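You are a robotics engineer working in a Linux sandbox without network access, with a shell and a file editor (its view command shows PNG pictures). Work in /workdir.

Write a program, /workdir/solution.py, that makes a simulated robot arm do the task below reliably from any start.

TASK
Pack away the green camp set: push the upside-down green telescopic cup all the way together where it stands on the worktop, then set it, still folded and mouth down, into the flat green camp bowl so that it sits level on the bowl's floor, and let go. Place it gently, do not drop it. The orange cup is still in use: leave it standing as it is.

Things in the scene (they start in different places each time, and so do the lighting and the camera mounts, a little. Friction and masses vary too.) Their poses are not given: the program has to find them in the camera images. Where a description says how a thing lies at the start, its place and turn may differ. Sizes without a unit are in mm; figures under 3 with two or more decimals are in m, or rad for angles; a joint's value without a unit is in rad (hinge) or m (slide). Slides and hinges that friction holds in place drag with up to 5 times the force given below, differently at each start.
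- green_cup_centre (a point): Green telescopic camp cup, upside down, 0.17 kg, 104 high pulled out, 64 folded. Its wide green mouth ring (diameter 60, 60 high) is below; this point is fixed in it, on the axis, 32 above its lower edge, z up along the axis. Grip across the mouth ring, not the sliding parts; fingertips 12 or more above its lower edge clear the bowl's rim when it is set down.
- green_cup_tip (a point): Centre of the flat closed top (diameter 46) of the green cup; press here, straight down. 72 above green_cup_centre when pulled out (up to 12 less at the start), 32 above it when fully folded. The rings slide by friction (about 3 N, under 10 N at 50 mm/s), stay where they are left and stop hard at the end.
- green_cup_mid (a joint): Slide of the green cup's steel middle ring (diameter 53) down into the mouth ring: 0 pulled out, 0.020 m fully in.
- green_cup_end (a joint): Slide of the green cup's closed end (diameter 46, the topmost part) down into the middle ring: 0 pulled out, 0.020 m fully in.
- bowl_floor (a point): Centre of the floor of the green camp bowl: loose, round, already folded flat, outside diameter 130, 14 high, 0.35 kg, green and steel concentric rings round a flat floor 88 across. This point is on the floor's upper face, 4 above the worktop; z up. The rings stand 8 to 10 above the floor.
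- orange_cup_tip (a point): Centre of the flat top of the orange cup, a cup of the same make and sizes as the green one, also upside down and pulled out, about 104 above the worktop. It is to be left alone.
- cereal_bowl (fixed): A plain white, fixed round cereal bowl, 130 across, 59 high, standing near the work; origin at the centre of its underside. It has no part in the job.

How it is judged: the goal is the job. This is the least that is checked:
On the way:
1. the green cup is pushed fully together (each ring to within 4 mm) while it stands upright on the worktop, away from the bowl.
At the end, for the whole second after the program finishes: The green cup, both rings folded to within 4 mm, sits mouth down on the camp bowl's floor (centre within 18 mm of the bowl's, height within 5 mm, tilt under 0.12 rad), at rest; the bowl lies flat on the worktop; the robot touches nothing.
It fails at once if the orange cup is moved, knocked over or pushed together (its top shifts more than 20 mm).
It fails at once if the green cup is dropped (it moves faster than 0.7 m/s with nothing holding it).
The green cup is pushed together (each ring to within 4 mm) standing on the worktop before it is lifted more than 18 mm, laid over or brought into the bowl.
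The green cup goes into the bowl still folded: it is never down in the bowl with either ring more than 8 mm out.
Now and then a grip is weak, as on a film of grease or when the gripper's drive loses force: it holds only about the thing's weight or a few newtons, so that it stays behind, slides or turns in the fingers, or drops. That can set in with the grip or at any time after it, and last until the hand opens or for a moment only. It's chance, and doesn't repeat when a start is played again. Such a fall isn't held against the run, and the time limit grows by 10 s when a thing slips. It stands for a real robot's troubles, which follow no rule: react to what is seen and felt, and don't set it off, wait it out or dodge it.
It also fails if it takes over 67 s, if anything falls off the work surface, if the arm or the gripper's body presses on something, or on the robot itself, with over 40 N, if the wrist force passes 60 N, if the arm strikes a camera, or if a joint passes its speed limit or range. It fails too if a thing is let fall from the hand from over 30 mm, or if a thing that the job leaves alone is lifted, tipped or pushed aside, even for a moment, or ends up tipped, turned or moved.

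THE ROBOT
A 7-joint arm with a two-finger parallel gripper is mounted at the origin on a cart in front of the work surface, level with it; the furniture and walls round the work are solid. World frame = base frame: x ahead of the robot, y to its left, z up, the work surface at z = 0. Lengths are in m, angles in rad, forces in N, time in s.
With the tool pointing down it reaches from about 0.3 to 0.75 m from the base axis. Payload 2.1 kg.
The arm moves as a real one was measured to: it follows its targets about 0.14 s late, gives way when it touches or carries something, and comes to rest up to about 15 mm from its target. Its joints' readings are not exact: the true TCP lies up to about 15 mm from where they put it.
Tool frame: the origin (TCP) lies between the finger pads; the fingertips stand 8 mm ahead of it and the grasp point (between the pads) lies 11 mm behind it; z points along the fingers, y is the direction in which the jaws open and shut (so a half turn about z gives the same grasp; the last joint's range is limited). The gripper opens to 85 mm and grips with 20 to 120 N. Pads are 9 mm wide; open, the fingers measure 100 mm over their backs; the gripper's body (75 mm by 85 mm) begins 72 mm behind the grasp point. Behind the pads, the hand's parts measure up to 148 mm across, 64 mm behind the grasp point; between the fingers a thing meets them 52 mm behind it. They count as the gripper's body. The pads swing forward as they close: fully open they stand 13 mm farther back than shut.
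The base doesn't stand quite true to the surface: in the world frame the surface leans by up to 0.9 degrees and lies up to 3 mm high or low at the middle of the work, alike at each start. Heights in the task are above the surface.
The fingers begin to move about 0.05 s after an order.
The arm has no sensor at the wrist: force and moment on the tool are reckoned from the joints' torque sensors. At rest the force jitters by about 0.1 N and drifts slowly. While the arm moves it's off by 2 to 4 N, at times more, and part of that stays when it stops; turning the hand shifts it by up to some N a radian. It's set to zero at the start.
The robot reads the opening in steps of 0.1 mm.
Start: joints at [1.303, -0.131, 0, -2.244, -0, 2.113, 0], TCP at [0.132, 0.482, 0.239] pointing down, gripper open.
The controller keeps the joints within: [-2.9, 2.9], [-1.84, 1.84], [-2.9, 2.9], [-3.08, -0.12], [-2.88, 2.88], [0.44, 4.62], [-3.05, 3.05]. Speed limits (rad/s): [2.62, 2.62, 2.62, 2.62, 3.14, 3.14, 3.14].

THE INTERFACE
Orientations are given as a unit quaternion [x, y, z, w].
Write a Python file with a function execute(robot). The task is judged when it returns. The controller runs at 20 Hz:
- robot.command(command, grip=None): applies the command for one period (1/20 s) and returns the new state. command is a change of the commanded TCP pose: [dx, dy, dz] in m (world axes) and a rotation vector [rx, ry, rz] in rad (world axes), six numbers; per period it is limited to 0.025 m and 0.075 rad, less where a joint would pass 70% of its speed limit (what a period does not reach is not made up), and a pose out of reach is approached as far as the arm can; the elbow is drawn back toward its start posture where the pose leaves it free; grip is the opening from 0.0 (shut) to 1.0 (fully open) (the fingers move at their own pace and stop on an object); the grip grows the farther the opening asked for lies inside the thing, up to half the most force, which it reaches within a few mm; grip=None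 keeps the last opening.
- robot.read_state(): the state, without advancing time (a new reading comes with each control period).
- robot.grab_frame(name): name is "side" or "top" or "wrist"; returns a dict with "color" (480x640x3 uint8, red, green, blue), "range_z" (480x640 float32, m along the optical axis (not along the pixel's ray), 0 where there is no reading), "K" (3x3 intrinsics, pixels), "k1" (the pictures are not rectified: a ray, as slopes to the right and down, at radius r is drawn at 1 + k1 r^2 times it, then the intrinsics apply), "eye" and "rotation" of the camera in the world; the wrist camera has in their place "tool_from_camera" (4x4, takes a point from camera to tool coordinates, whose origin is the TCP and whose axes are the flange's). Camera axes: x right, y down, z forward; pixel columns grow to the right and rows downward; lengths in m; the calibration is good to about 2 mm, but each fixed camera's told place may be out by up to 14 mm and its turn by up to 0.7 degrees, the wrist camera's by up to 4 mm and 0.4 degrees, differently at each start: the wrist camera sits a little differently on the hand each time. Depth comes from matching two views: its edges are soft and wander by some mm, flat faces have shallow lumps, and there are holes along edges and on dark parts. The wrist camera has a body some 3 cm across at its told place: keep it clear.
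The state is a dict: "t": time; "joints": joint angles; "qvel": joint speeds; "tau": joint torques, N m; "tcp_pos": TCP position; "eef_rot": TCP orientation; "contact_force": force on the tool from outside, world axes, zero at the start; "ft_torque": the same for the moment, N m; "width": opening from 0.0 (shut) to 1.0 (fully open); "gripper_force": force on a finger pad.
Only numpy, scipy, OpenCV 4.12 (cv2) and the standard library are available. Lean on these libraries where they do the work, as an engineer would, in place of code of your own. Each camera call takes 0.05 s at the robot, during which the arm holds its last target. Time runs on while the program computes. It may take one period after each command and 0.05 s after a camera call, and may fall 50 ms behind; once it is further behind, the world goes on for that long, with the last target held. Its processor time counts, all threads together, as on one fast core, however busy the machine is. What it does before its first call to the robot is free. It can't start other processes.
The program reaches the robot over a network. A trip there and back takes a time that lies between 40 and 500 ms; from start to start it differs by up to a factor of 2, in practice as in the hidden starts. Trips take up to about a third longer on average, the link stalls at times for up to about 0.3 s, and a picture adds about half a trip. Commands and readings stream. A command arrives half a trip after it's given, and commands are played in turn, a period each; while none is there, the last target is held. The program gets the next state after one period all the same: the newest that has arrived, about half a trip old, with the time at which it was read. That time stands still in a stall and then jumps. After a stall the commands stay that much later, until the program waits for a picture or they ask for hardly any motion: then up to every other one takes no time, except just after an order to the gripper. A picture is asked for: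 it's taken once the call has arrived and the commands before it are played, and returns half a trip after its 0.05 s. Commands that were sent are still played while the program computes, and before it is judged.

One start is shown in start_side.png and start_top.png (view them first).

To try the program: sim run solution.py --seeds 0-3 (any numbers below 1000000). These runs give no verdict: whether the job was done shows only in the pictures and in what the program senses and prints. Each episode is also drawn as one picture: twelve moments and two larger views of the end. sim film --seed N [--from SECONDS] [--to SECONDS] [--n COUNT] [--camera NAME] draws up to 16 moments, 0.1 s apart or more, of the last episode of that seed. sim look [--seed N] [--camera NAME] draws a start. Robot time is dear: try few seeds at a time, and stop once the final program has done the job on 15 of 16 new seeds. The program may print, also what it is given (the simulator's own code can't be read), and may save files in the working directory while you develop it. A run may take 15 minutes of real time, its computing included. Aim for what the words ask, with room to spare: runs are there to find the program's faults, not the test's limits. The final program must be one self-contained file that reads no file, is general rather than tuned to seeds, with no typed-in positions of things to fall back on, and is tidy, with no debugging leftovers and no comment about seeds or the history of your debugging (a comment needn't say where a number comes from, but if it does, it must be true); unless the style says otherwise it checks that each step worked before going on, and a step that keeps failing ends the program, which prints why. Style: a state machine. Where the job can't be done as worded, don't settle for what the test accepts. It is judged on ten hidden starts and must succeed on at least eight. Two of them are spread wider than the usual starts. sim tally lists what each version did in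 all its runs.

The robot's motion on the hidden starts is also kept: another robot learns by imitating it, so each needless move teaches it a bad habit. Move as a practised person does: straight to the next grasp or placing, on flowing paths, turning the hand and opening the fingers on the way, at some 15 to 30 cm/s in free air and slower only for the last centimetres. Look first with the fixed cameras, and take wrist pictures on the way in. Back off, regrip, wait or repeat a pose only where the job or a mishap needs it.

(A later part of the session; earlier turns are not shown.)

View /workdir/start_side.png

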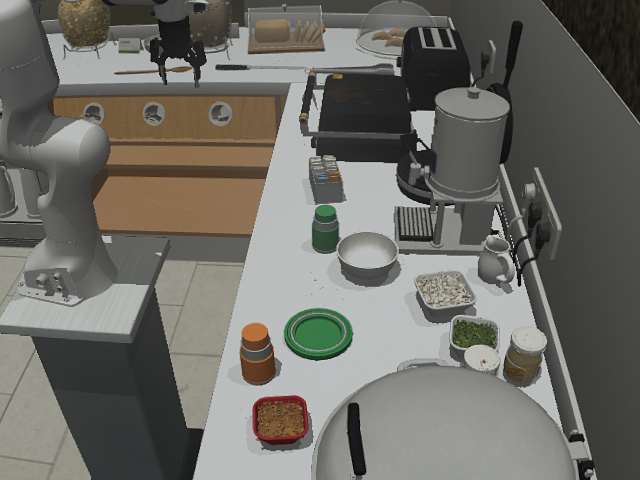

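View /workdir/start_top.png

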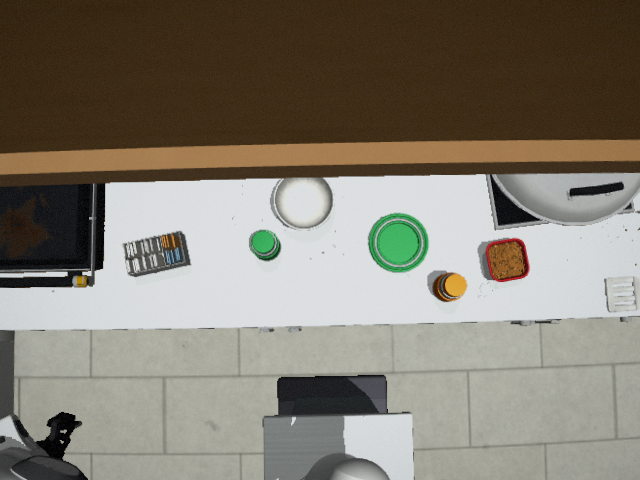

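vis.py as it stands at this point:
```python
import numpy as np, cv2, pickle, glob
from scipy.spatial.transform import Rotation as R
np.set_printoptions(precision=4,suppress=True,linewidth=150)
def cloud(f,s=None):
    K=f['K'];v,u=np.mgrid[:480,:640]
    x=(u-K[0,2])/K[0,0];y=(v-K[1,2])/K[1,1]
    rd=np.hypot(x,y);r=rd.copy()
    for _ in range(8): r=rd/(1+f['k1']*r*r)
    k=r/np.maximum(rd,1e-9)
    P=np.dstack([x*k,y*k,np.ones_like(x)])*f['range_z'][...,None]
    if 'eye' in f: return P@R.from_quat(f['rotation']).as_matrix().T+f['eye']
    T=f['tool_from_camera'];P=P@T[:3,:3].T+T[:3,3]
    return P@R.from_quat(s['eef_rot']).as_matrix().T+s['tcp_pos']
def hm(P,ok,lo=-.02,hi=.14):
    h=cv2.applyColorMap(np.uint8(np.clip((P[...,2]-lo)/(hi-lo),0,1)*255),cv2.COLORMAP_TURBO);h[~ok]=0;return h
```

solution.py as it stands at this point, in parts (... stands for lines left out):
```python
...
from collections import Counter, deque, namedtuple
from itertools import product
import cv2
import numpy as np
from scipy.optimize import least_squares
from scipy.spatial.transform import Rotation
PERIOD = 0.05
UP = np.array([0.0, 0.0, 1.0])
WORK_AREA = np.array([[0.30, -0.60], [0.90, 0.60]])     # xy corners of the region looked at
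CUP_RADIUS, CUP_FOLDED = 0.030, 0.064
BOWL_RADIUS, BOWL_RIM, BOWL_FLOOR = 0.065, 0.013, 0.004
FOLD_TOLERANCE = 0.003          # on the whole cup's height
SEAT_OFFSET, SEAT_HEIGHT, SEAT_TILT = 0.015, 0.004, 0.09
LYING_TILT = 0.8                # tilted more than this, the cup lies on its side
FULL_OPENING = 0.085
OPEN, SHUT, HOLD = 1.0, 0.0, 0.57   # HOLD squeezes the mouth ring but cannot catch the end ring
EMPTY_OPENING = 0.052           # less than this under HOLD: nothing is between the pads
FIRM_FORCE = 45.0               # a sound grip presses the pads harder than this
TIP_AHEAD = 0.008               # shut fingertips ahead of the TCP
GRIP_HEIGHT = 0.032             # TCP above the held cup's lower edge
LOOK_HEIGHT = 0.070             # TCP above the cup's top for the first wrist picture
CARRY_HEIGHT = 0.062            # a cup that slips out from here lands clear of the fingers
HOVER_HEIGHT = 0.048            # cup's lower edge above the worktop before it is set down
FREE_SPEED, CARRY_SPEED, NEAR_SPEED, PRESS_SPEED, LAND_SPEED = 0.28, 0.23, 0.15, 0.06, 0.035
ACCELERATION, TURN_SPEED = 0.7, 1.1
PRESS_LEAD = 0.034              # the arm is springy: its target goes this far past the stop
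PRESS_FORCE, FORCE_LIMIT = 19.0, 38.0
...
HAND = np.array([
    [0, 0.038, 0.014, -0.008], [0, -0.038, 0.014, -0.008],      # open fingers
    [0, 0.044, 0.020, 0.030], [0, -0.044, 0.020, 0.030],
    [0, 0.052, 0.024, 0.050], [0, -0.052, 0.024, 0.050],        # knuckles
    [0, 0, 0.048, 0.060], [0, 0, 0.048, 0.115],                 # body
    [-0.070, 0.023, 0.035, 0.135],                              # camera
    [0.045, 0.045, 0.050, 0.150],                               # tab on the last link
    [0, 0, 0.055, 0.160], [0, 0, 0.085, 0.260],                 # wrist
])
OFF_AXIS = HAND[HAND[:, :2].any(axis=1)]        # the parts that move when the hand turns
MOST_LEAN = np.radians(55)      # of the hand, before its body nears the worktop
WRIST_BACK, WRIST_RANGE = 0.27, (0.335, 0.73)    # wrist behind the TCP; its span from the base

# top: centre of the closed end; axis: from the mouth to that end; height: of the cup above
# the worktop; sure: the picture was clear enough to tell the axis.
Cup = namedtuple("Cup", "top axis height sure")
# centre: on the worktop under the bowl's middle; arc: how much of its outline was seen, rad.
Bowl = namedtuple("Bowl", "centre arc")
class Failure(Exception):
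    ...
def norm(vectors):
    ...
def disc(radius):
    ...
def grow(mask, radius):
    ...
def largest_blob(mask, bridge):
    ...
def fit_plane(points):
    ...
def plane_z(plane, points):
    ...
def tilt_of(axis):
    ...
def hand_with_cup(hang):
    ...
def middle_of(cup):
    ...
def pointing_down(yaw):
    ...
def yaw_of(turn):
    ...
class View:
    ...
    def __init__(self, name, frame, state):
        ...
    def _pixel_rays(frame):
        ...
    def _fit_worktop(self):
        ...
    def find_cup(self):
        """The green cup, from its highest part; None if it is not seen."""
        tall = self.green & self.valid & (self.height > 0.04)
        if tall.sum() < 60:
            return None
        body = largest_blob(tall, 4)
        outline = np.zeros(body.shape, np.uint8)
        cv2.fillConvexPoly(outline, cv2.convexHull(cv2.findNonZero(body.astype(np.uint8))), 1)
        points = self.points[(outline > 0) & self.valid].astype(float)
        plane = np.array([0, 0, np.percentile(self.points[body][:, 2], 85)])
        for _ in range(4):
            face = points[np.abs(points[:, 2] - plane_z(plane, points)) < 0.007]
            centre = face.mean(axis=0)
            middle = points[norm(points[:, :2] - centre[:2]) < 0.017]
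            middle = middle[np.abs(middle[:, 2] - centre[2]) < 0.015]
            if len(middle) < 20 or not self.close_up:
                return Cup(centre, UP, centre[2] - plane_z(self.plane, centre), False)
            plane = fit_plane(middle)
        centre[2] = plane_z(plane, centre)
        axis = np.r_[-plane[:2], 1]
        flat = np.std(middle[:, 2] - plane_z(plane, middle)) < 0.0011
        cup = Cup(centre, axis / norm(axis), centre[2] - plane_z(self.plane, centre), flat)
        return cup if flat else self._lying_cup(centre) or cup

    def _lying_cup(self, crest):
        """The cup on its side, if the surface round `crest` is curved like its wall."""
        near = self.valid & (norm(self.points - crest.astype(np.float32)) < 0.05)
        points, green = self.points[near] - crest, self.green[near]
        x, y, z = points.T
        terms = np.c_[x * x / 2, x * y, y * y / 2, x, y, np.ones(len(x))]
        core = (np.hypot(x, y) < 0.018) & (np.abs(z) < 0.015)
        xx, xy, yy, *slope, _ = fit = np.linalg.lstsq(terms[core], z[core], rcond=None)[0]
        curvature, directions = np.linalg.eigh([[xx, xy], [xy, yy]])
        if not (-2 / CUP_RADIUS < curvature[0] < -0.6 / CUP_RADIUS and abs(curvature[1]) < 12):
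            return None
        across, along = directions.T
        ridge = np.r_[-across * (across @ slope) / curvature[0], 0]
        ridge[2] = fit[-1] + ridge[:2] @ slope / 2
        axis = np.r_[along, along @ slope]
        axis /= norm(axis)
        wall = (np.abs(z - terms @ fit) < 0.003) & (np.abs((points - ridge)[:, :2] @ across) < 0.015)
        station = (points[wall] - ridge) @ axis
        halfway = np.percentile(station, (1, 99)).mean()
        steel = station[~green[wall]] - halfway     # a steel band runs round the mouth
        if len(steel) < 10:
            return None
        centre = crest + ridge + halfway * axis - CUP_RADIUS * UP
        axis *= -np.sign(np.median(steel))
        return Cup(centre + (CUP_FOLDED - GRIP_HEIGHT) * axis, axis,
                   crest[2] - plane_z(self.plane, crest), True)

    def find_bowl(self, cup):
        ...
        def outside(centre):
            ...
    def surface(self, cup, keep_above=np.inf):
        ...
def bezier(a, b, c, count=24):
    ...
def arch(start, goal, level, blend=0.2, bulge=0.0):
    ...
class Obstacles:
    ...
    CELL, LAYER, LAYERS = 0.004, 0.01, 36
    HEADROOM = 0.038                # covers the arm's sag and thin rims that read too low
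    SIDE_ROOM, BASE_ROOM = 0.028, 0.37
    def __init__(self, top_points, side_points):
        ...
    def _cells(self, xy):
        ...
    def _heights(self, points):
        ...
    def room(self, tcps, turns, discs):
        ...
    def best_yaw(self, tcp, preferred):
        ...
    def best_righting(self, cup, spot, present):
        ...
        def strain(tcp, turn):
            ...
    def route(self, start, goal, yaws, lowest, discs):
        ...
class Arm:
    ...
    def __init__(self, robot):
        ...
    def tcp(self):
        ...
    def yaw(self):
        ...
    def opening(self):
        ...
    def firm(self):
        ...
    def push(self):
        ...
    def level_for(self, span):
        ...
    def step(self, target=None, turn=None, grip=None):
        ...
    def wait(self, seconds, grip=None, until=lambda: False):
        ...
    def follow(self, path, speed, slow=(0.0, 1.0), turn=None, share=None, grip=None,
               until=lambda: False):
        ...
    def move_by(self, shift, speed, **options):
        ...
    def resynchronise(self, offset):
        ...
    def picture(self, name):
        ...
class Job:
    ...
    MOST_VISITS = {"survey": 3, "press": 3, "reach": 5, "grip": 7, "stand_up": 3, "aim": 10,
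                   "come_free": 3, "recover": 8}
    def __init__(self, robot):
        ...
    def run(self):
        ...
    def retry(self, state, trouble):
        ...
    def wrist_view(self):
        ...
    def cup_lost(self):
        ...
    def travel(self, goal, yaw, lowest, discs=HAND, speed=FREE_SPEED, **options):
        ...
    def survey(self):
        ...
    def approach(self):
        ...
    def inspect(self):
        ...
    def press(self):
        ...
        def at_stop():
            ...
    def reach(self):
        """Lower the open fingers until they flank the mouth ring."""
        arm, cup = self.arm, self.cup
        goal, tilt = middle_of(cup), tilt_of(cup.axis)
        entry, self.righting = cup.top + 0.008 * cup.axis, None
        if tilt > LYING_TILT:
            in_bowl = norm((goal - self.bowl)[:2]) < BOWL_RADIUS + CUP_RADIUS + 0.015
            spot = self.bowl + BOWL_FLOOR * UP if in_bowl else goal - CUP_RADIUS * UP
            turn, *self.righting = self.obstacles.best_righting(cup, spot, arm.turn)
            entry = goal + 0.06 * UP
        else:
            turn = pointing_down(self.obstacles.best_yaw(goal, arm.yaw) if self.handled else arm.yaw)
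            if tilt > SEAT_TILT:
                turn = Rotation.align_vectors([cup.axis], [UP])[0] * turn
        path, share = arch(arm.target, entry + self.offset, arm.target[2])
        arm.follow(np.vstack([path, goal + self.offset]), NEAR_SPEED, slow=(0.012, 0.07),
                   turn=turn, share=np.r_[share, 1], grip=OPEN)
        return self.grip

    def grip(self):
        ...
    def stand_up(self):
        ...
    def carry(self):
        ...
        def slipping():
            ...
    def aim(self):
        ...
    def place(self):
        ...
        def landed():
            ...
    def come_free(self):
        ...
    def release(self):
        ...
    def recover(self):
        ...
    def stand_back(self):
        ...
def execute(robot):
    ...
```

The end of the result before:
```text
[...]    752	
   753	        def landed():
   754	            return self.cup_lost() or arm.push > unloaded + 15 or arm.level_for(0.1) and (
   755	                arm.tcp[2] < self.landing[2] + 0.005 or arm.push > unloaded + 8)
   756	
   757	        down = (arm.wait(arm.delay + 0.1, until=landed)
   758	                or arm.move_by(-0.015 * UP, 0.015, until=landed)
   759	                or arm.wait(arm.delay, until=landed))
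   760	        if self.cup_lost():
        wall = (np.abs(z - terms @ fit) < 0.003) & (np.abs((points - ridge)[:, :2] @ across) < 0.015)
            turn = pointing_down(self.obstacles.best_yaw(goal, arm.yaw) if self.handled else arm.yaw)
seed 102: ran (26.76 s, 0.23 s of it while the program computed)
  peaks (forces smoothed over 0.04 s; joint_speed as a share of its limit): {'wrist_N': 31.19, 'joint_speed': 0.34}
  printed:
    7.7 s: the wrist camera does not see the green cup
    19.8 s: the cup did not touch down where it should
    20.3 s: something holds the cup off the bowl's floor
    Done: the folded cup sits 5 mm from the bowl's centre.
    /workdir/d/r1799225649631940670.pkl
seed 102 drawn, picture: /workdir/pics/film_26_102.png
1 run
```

```bash
cd /workdir; python3 - <<'E'
s=open('solution.py').read()
def rep(a,b,n=1):
    global s
    assert s.count(a)==n,a
    s=s.replace(a,b)
rep("""        flat = np.std(middle[:, 2] - plane_z(plane, middle)) < 0.0011
        cup = Cup(centre, axis / norm(axis), centre[2] - plane_z(self.plane, centre), flat)
        return cup if flat else self._lying_cup(centre) or cup
""","""        uneven = np.std(middle[:, 2] - plane_z(plane, middle))
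        height = centre[2] - plane_z(self.plane, centre)
        standing = Cup(centre, axis / norm(axis), height, uneven < 0.0015)
        return standing if uneven < 0.001 else self._lying_cup(centre) or standing
""")
rep("""        wall = (np.abs(z - terms @ fit) < 0.003) & (np.abs((points - ridge)[:, :2] @ across) < 0.015)
""","""        off_ridge = np.abs((points - ridge)[:, :2] @ across)
        wall = (np.abs(z - terms @ fit) < 0.003) & (off_ridge < 0.015)
""")
rep("""            turn = pointing_down(self.obstacles.best_yaw(goal, arm.yaw) if self.handled else arm.yaw)
""","""            yaw = self.obstacles.best_yaw(goal, arm.yaw) if self.handled else arm.yaw
            turn = pointing_down(yaw)
""")
rep("0.73)    # wrist","0.73)   # wrist")
open('solution.py','w').write(s)
E
python3 -c "
from vis import *
import solution as S
log,fr=pickle.load(open('d/r1799225055151288396.pkl','rb'))
for n,f,s,k in fr[2:]: print(S.View(n,f,s).find_cup())"
sed -n '/def place/,$p' solution.py; sim run solution.py --seeds 200-207
```

```text
Cup(top=array([ 0.4264, -0.073 ,  0.0962]), axis=array([-0.0125, -0.0173,  0.9998]), height=np.float64(0.0944394963542907), sure=np.True_)
Cup(top=array([ 0.4302, -0.0754,  0.0664]), axis=array([-0.02  , -0.0114,  0.9997]), height=np.float64(0.06403154298864638), sure=np.True_)
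Cup(top=array([ 0.402 , -0.0696,  0.0307]), axis=array([-0.9987,  0.048 , -0.0158]), height=np.float64(0.05858942755345177), sure=True)
Cup(top=array([ 0.4009, -0.0751,  0.0312]), axis=array([-0.9984,  0.0529, -0.0209]), height=np.float64(0.05853257991189416), sure=True)
Cup(top=array([ 0.4005, -0.076 ,  0.0316]), axis=array([-0.9991,  0.0377, -0.0208]), height=np.float64(0.058518142909820714), sure=True)
    def place(self):
        """Lower the cup until what is under it takes its weight."""
        arm = self.arm
        goal, unloaded = self.landing + arm.target - arm.tcp, arm.push
        path, _ = arch(arm.target, np.r_[goal[:2], min(goal[2] + 0.016, arm.target[2])],
                       arm.target[2])
        arm.follow(np.vstack([path, goal - 0.009 * UP]), NEAR_SPEED, slow=(0.016, LAND_SPEED),
                   until=self.cup_lost)

        def landed():
            return self.cup_lost() or arm.push > unloaded + 15 or arm.level_for(0.1) and (
                arm.tcp[2] < self.landing[2] + 0.005 or arm.push > unloaded + 8)

        down = (arm.wait(arm.delay + 0.1, until=landed)
                or arm.move_by(-0.015 * UP, 0.015, until=landed)
                or arm.wait(arm.delay, until=landed))
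        if self.cup_lost():
            self.lost_at = self.landing
            return self.retry(self.recover, "the cup slipped out of the fingers")
        if not self.righting and not (down and arm.tcp[2] < self.landing[2] + 0.006):
            self.stopped_short = True
            return self.retry(self.aim, "the cup did not touch down where it should")
        return self.release

    def come_free(self):
        """Lift off whatever stopped the hand and turn it to the roomier side."""
        arm = self.arm
        yaws = arm.yaw + np.array([-0.8, 0.8])
        room = self.obstacles.room(arm.tcp, pointing_down(yaws), OFF_AXIS)
        room[np.abs(yaws - np.arctan2(arm.tcp[1], arm.tcp[0])) > 2.2] = -1
        free = arm.tcp + self.offset + 0.03 * UP
        arm.follow(np.array([arm.target, free, free + 0.015 * UP]), NEAR_SPEED,
                   turn=pointing_down(yaws[room.argmax()]), share=np.array([0, 0, 1]))
        return self.aim

    def release(self):
        """Let go and draw the hand straight up."""
        arm = self.arm
        arm.wait(0.15, grip=OPEN)
        clear = self.landing[2] - self.hang + self.offset[2] + CUP_FOLDED + 0.05
        arm.move_by((clear - arm.target[2]) * UP, 0.2, turn=pointing_down(arm.yaw))
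        return self.inspect

    def recover(self):
        """Open the hand and bring it above the place where the cup was lost."""
        arm = self.arm
        arm.wait(0.15, grip=OPEN)
        goal = np.r_[self.lost_at[:2], self.worktop + CUP_FOLDED + LOOK_HEIGHT] + self.offset
        self.travel(goal, arm.yaw, max(goal[2] + 0.005, arm.target[2]))
        return self.inspect

    def stand_back(self):
        """Return to the start pose, where the arm hides nothing from the fixed cameras."""
        goal, yaw = self.home
        self.travel(goal, yaw, max(goal[2], self.arm.target[2]) + 0.005, grip=OPEN)
        return self.survey


def execute(robot):
    try:
        Job(robot).run()
    except Failure as failure:
        print(f"Stopped: {failure}")
seed 200: ran (14.88 s, 0.12 s of it while the program computed)
  peaks (forces smoothed over 0.04 s; joint_speed as a share of its limit): {'wrist_N': 26.7, 'joint_speed': 0.22}
  printed:
    Done: the folded cup sits 6 mm from the bowl's centre.
seed 201: ran (15.75 s, 0.12 s of it while the program computed)
  peaks (forces smoothed over 0.04 s; joint_speed as a share of its limit): {'wrist_N': 27.78, 'joint_speed': 0.18}
  printed:
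    Done: the folded cup sits 6 mm from the bowl's centre.
seed 202: ran (15.25 s, 0.13 s of it while the program computed)
  peaks (forces smoothed over 0.04 s; joint_speed as a share of its limit): {'wrist_N': 27.54, 'joint_speed': 0.19}
  printed:
    Done: the folded cup sits 3 mm from the bowl's centre.
seed 203: ran (15.95 s, 0.12 s of it while the program computed)
  peaks (forces smoothed over 0.04 s; joint_speed as a share of its limit): {'wrist_N': 29.52, 'joint_speed': 0.21}
  printed:
    Done: the folded cup sits 5 mm from the bowl's centre.
seed 204: ran (16.05 s, 0.14 s of it while the program computed)
  peaks (forces smoothed over 0.04 s; joint_speed as a share of its limit): {'wrist_N': 26.08, 'joint_speed': 0.2}
  printed:
    Done: the folded cup sits 4 mm from the bowl's centre.
seed 205: ran (15.99 s, 0.11 s of it while the program computed)
  peaks (forces smoothed over 0.04 s; joint_speed as a share of its limit): {'wrist_N': 26.6, 'joint_speed': 0.23}
  printed:
    Done: the folded cup sits 6 mm from the bowl's centre.
seed 206: ran (15.05 s, 0.13 s of it while the program computed)
  peaks (forces smoothed over 0.04 s; joint_speed as a share of its limit): {'wrist_N': 25.63, 'joint_speed': 0.21}
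  printed:
    Done: the folded cup sits 4 mm from the bowl's centre.
seed 207: ran (15.02 s, 0.12 s of it while the program computed)
  peaks (forces smoothed over 0.04 s; joint_speed as a share of its limit): {'wrist_N': 28.57, 'joint_speed': 0.19}
  printed:
    Done: the folded cup sits 4 mm from the bowl's centre.
seed 200 drawn, picture: /workdir/pics/film_34_200.png
seed 201 drawn, picture: /workdir/pics/film_34_201.png
seed 202 drawn, picture: /workdir/pics/film_34_202.png
seed 203 drawn, picture: /workdir/pics/film_34_203.png
seed 204 drawn, picture: /workdir/pics/film_34_204.png
seed 205 drawn, picture: /workdir/pics/film_34_205.png
seed 206 drawn, picture: /workdir/pics/film_34_206.png
seed 207 drawn, picture: /workdir/pics/film_34_207.png
8 run
```

```bash
cd /workdir; sim run solution.py --seeds 208-215 | grep -v "drawn\|printed:"; python3 -c "
from vis import *
I=[]
for s in range(200,216):
    im=cv2.imread(glob.glob(f'pics/film_*_{s}.png')[0])
    t=np.hstack([im[60:225,100:240],im[510:675,1000:1140],cv2.resize(im[675:,:600],(220,165))]);cv2.putText(t,str(s),(3,14),0,.5,(0,0,255),2);I.append(t)
cv2.imwrite('m.png',cv2.resize(np.vstack([np.hstack(I[i:i+2]) for i in range(0,16,2)]),None,fx=1.5,fy=1.5))"
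```

View /workdir/m.png

```text
seed 208: ran (14.77 s, 0.11 s of it while the program computed)
  peaks (forces smoothed over 0.04 s; joint_speed as a share of its limit): {'wrist_N': 20.61, 'joint_speed': 0.25}
    Done: the folded cup sits 4 mm from the bowl's centre.
seed 209: ran (16.42 s, 0.14 s of it while the program computed)
  peaks (forces smoothed over 0.04 s; joint_speed as a share of its limit): {'wrist_N': 26.14, 'joint_speed': 0.23}
    Done: the folded cup sits 4 mm from the bowl's centre.
seed 210: ran (15.22 s, 0.12 s of it while the program computed)
  peaks (forces smoothed over 0.04 s; joint_speed as a share of its limit): {'wrist_N': 22.93, 'joint_speed': 0.24}
    Done: the folded cup sits 2 mm from the bowl's centre.
seed 211: ran (15.26 s, 0.13 s of it while the program computed)
  peaks (forces smoothed over 0.04 s; joint_speed as a share of its limit): {'wrist_N': 27.31, 'joint_speed': 0.31}
    Done: the folded cup sits 2 mm from the bowl's centre.
seed 212: ran (15.57 s, 0.09 s of it while the program computed)
  peaks (forces smoothed over 0.04 s; joint_speed as a share of its limit): {'wrist_N': 23.05, 'joint_speed': 0.29}
    Done: the folded cup sits 3 mm from the bowl's centre.
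seed 213: ran (20.22 s, 0.12 s of it while the program computed)
  peaks (forces smoothed over 0.04 s; joint_speed as a share of its limit): {'wrist_N': 24.5, 'joint_speed': 0.23}
    9.5 s: the grip gave way
    Done: the folded cup sits 4 mm from the bowl's centre.
seed 214: ran (14.43 s, 0.14 s of it while the program computed)
  peaks (forces smoothed over 0.04 s; joint_speed as a share of its limit): {'wrist_N': 28.85, 'joint_speed': 0.18}
    Done: the folded cup sits 4 mm from the bowl's centre.
seed 215: ran (14.88 s, 0.12 s of it while the program computed)
  peaks (forces smoothed over 0.04 s; joint_speed as a share of its limit): {'wrist_N': 28.81, 'joint_speed': 0.29}
    Done: the folded cup sits 6 mm from the bowl's centre.
8 run
```

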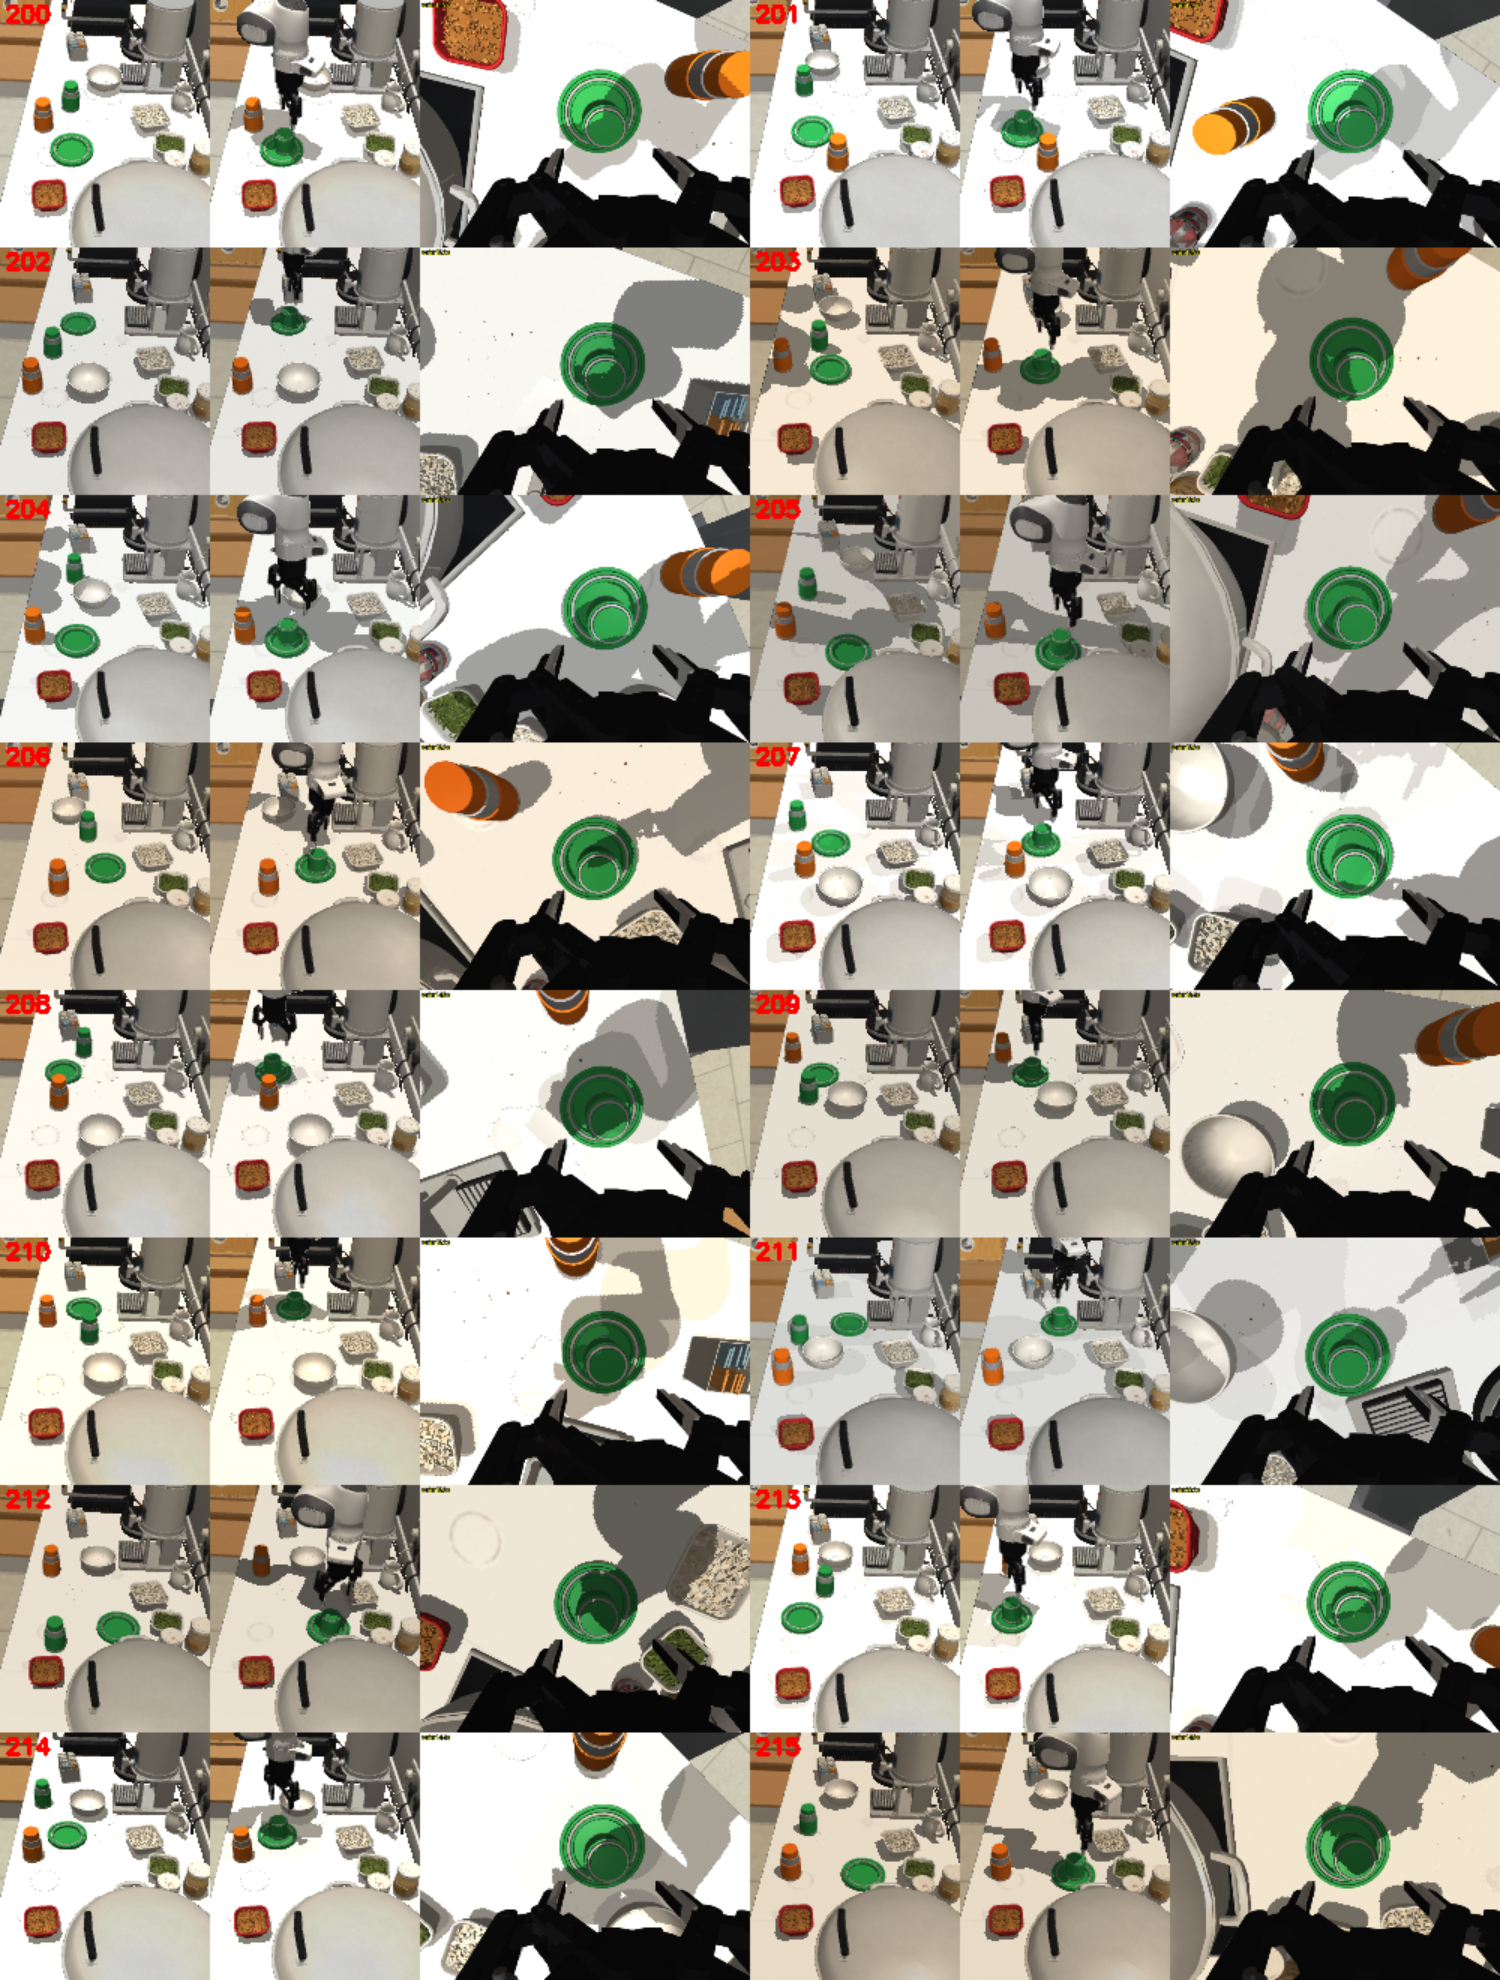

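```bash
cd /workdir; sim film --seed 213 --from 8.5 --to 16 --n 12 --camera wrist; sim tally | tail -25; grep -n -i "dbg\|seed\|open(" solution.py; cp $(ls -t pics/part* | head -1) m.png
```

View /workdir/m.png

```text
picture: /workdir/pics/part_10_213.png
versions 1-4: 10 runs
version 5, dev.py: 1 runs, on seeds 15; peak wrist force 27 N, highest fall 0 mm, largest shift of a thing to be left alone 0 mm
version 6, dev.py: 1 runs, on seeds 6; peak wrist force 22 N, highest fall 40 mm, largest shift of a thing to be left alone 0 mm
version 7, dev.py: 1 runs, on seeds 14; peak wrist force 26 N, highest fall 27 mm, largest shift of a thing to be left alone 0 mm
version 8, dev.py: 1 runs, on seeds 21; peak wrist force 22 N, highest fall 50 mm, largest shift of a thing to be left alone 0 mm
version 9, dev.py: 1 runs, on seeds 23; peak wrist force 20 N, highest fall 1 mm, largest shift of a thing to be left alone 0 mm
version 10, dev.py: 1 runs, on seeds 14; peak wrist force 26 N, highest fall 33 mm, largest shift of a thing to be left alone 0 mm
version 11, dev.py: 1 runs, on seeds 14; peak wrist force 26 N, highest fall 27 mm, largest shift of a thing to be left alone 0 mm
version 12, dev.py: 6 runs, on seeds 100-105; peak wrist force 32 N, highest fall 12 mm, largest shift of a thing to be left alone 0 mm
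version 13, probe.py: 1 runs, on seeds 102; peak wrist force 1 N, highest fall 0 mm, largest shift of a thing to be left alone 0 mm
version 14, dev.py: 1 runs, on seeds 102; peak wrist force 31 N, highest fall 0 mm, largest shift of a thing to be left alone 0 mm
version 15, dev.py: 1 runs, on seeds 102; peak wrist force 31 N, highest fall 0 mm, largest shift of a thing to be left alone 0 mm
version 16, solution.py as it stands: 16 runs, on seeds 200-215; peak wrist force 30 N, highest fall 0 mm, largest shift of a thing to be left alone 0 mm
```

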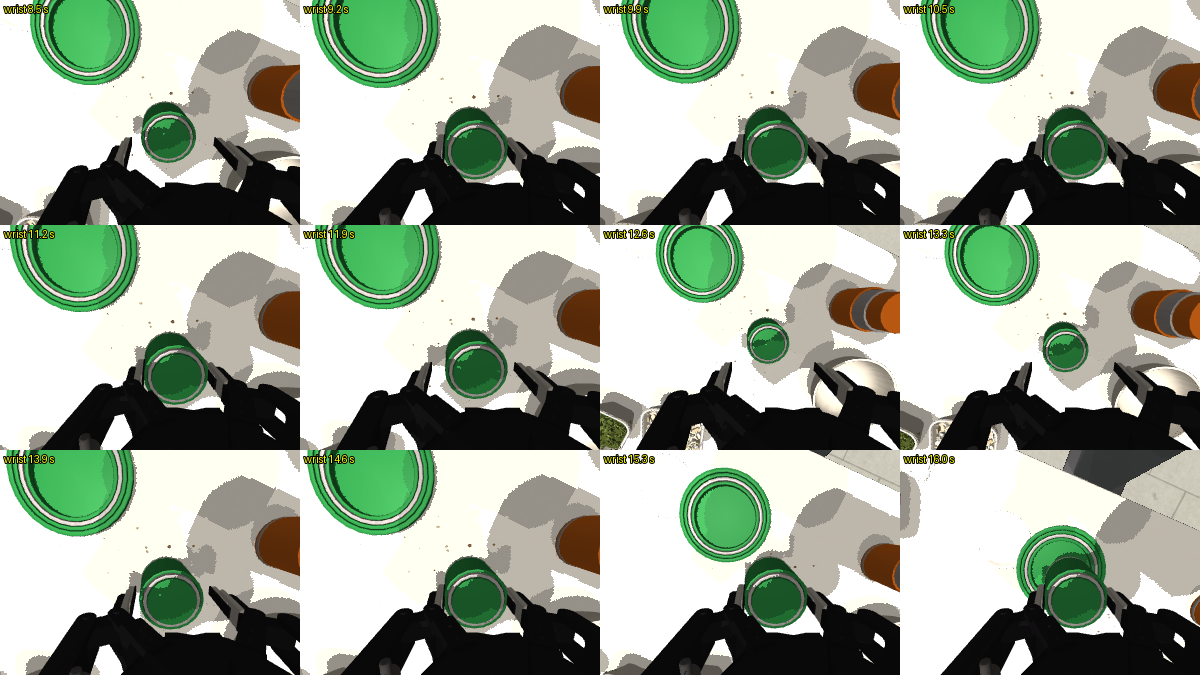

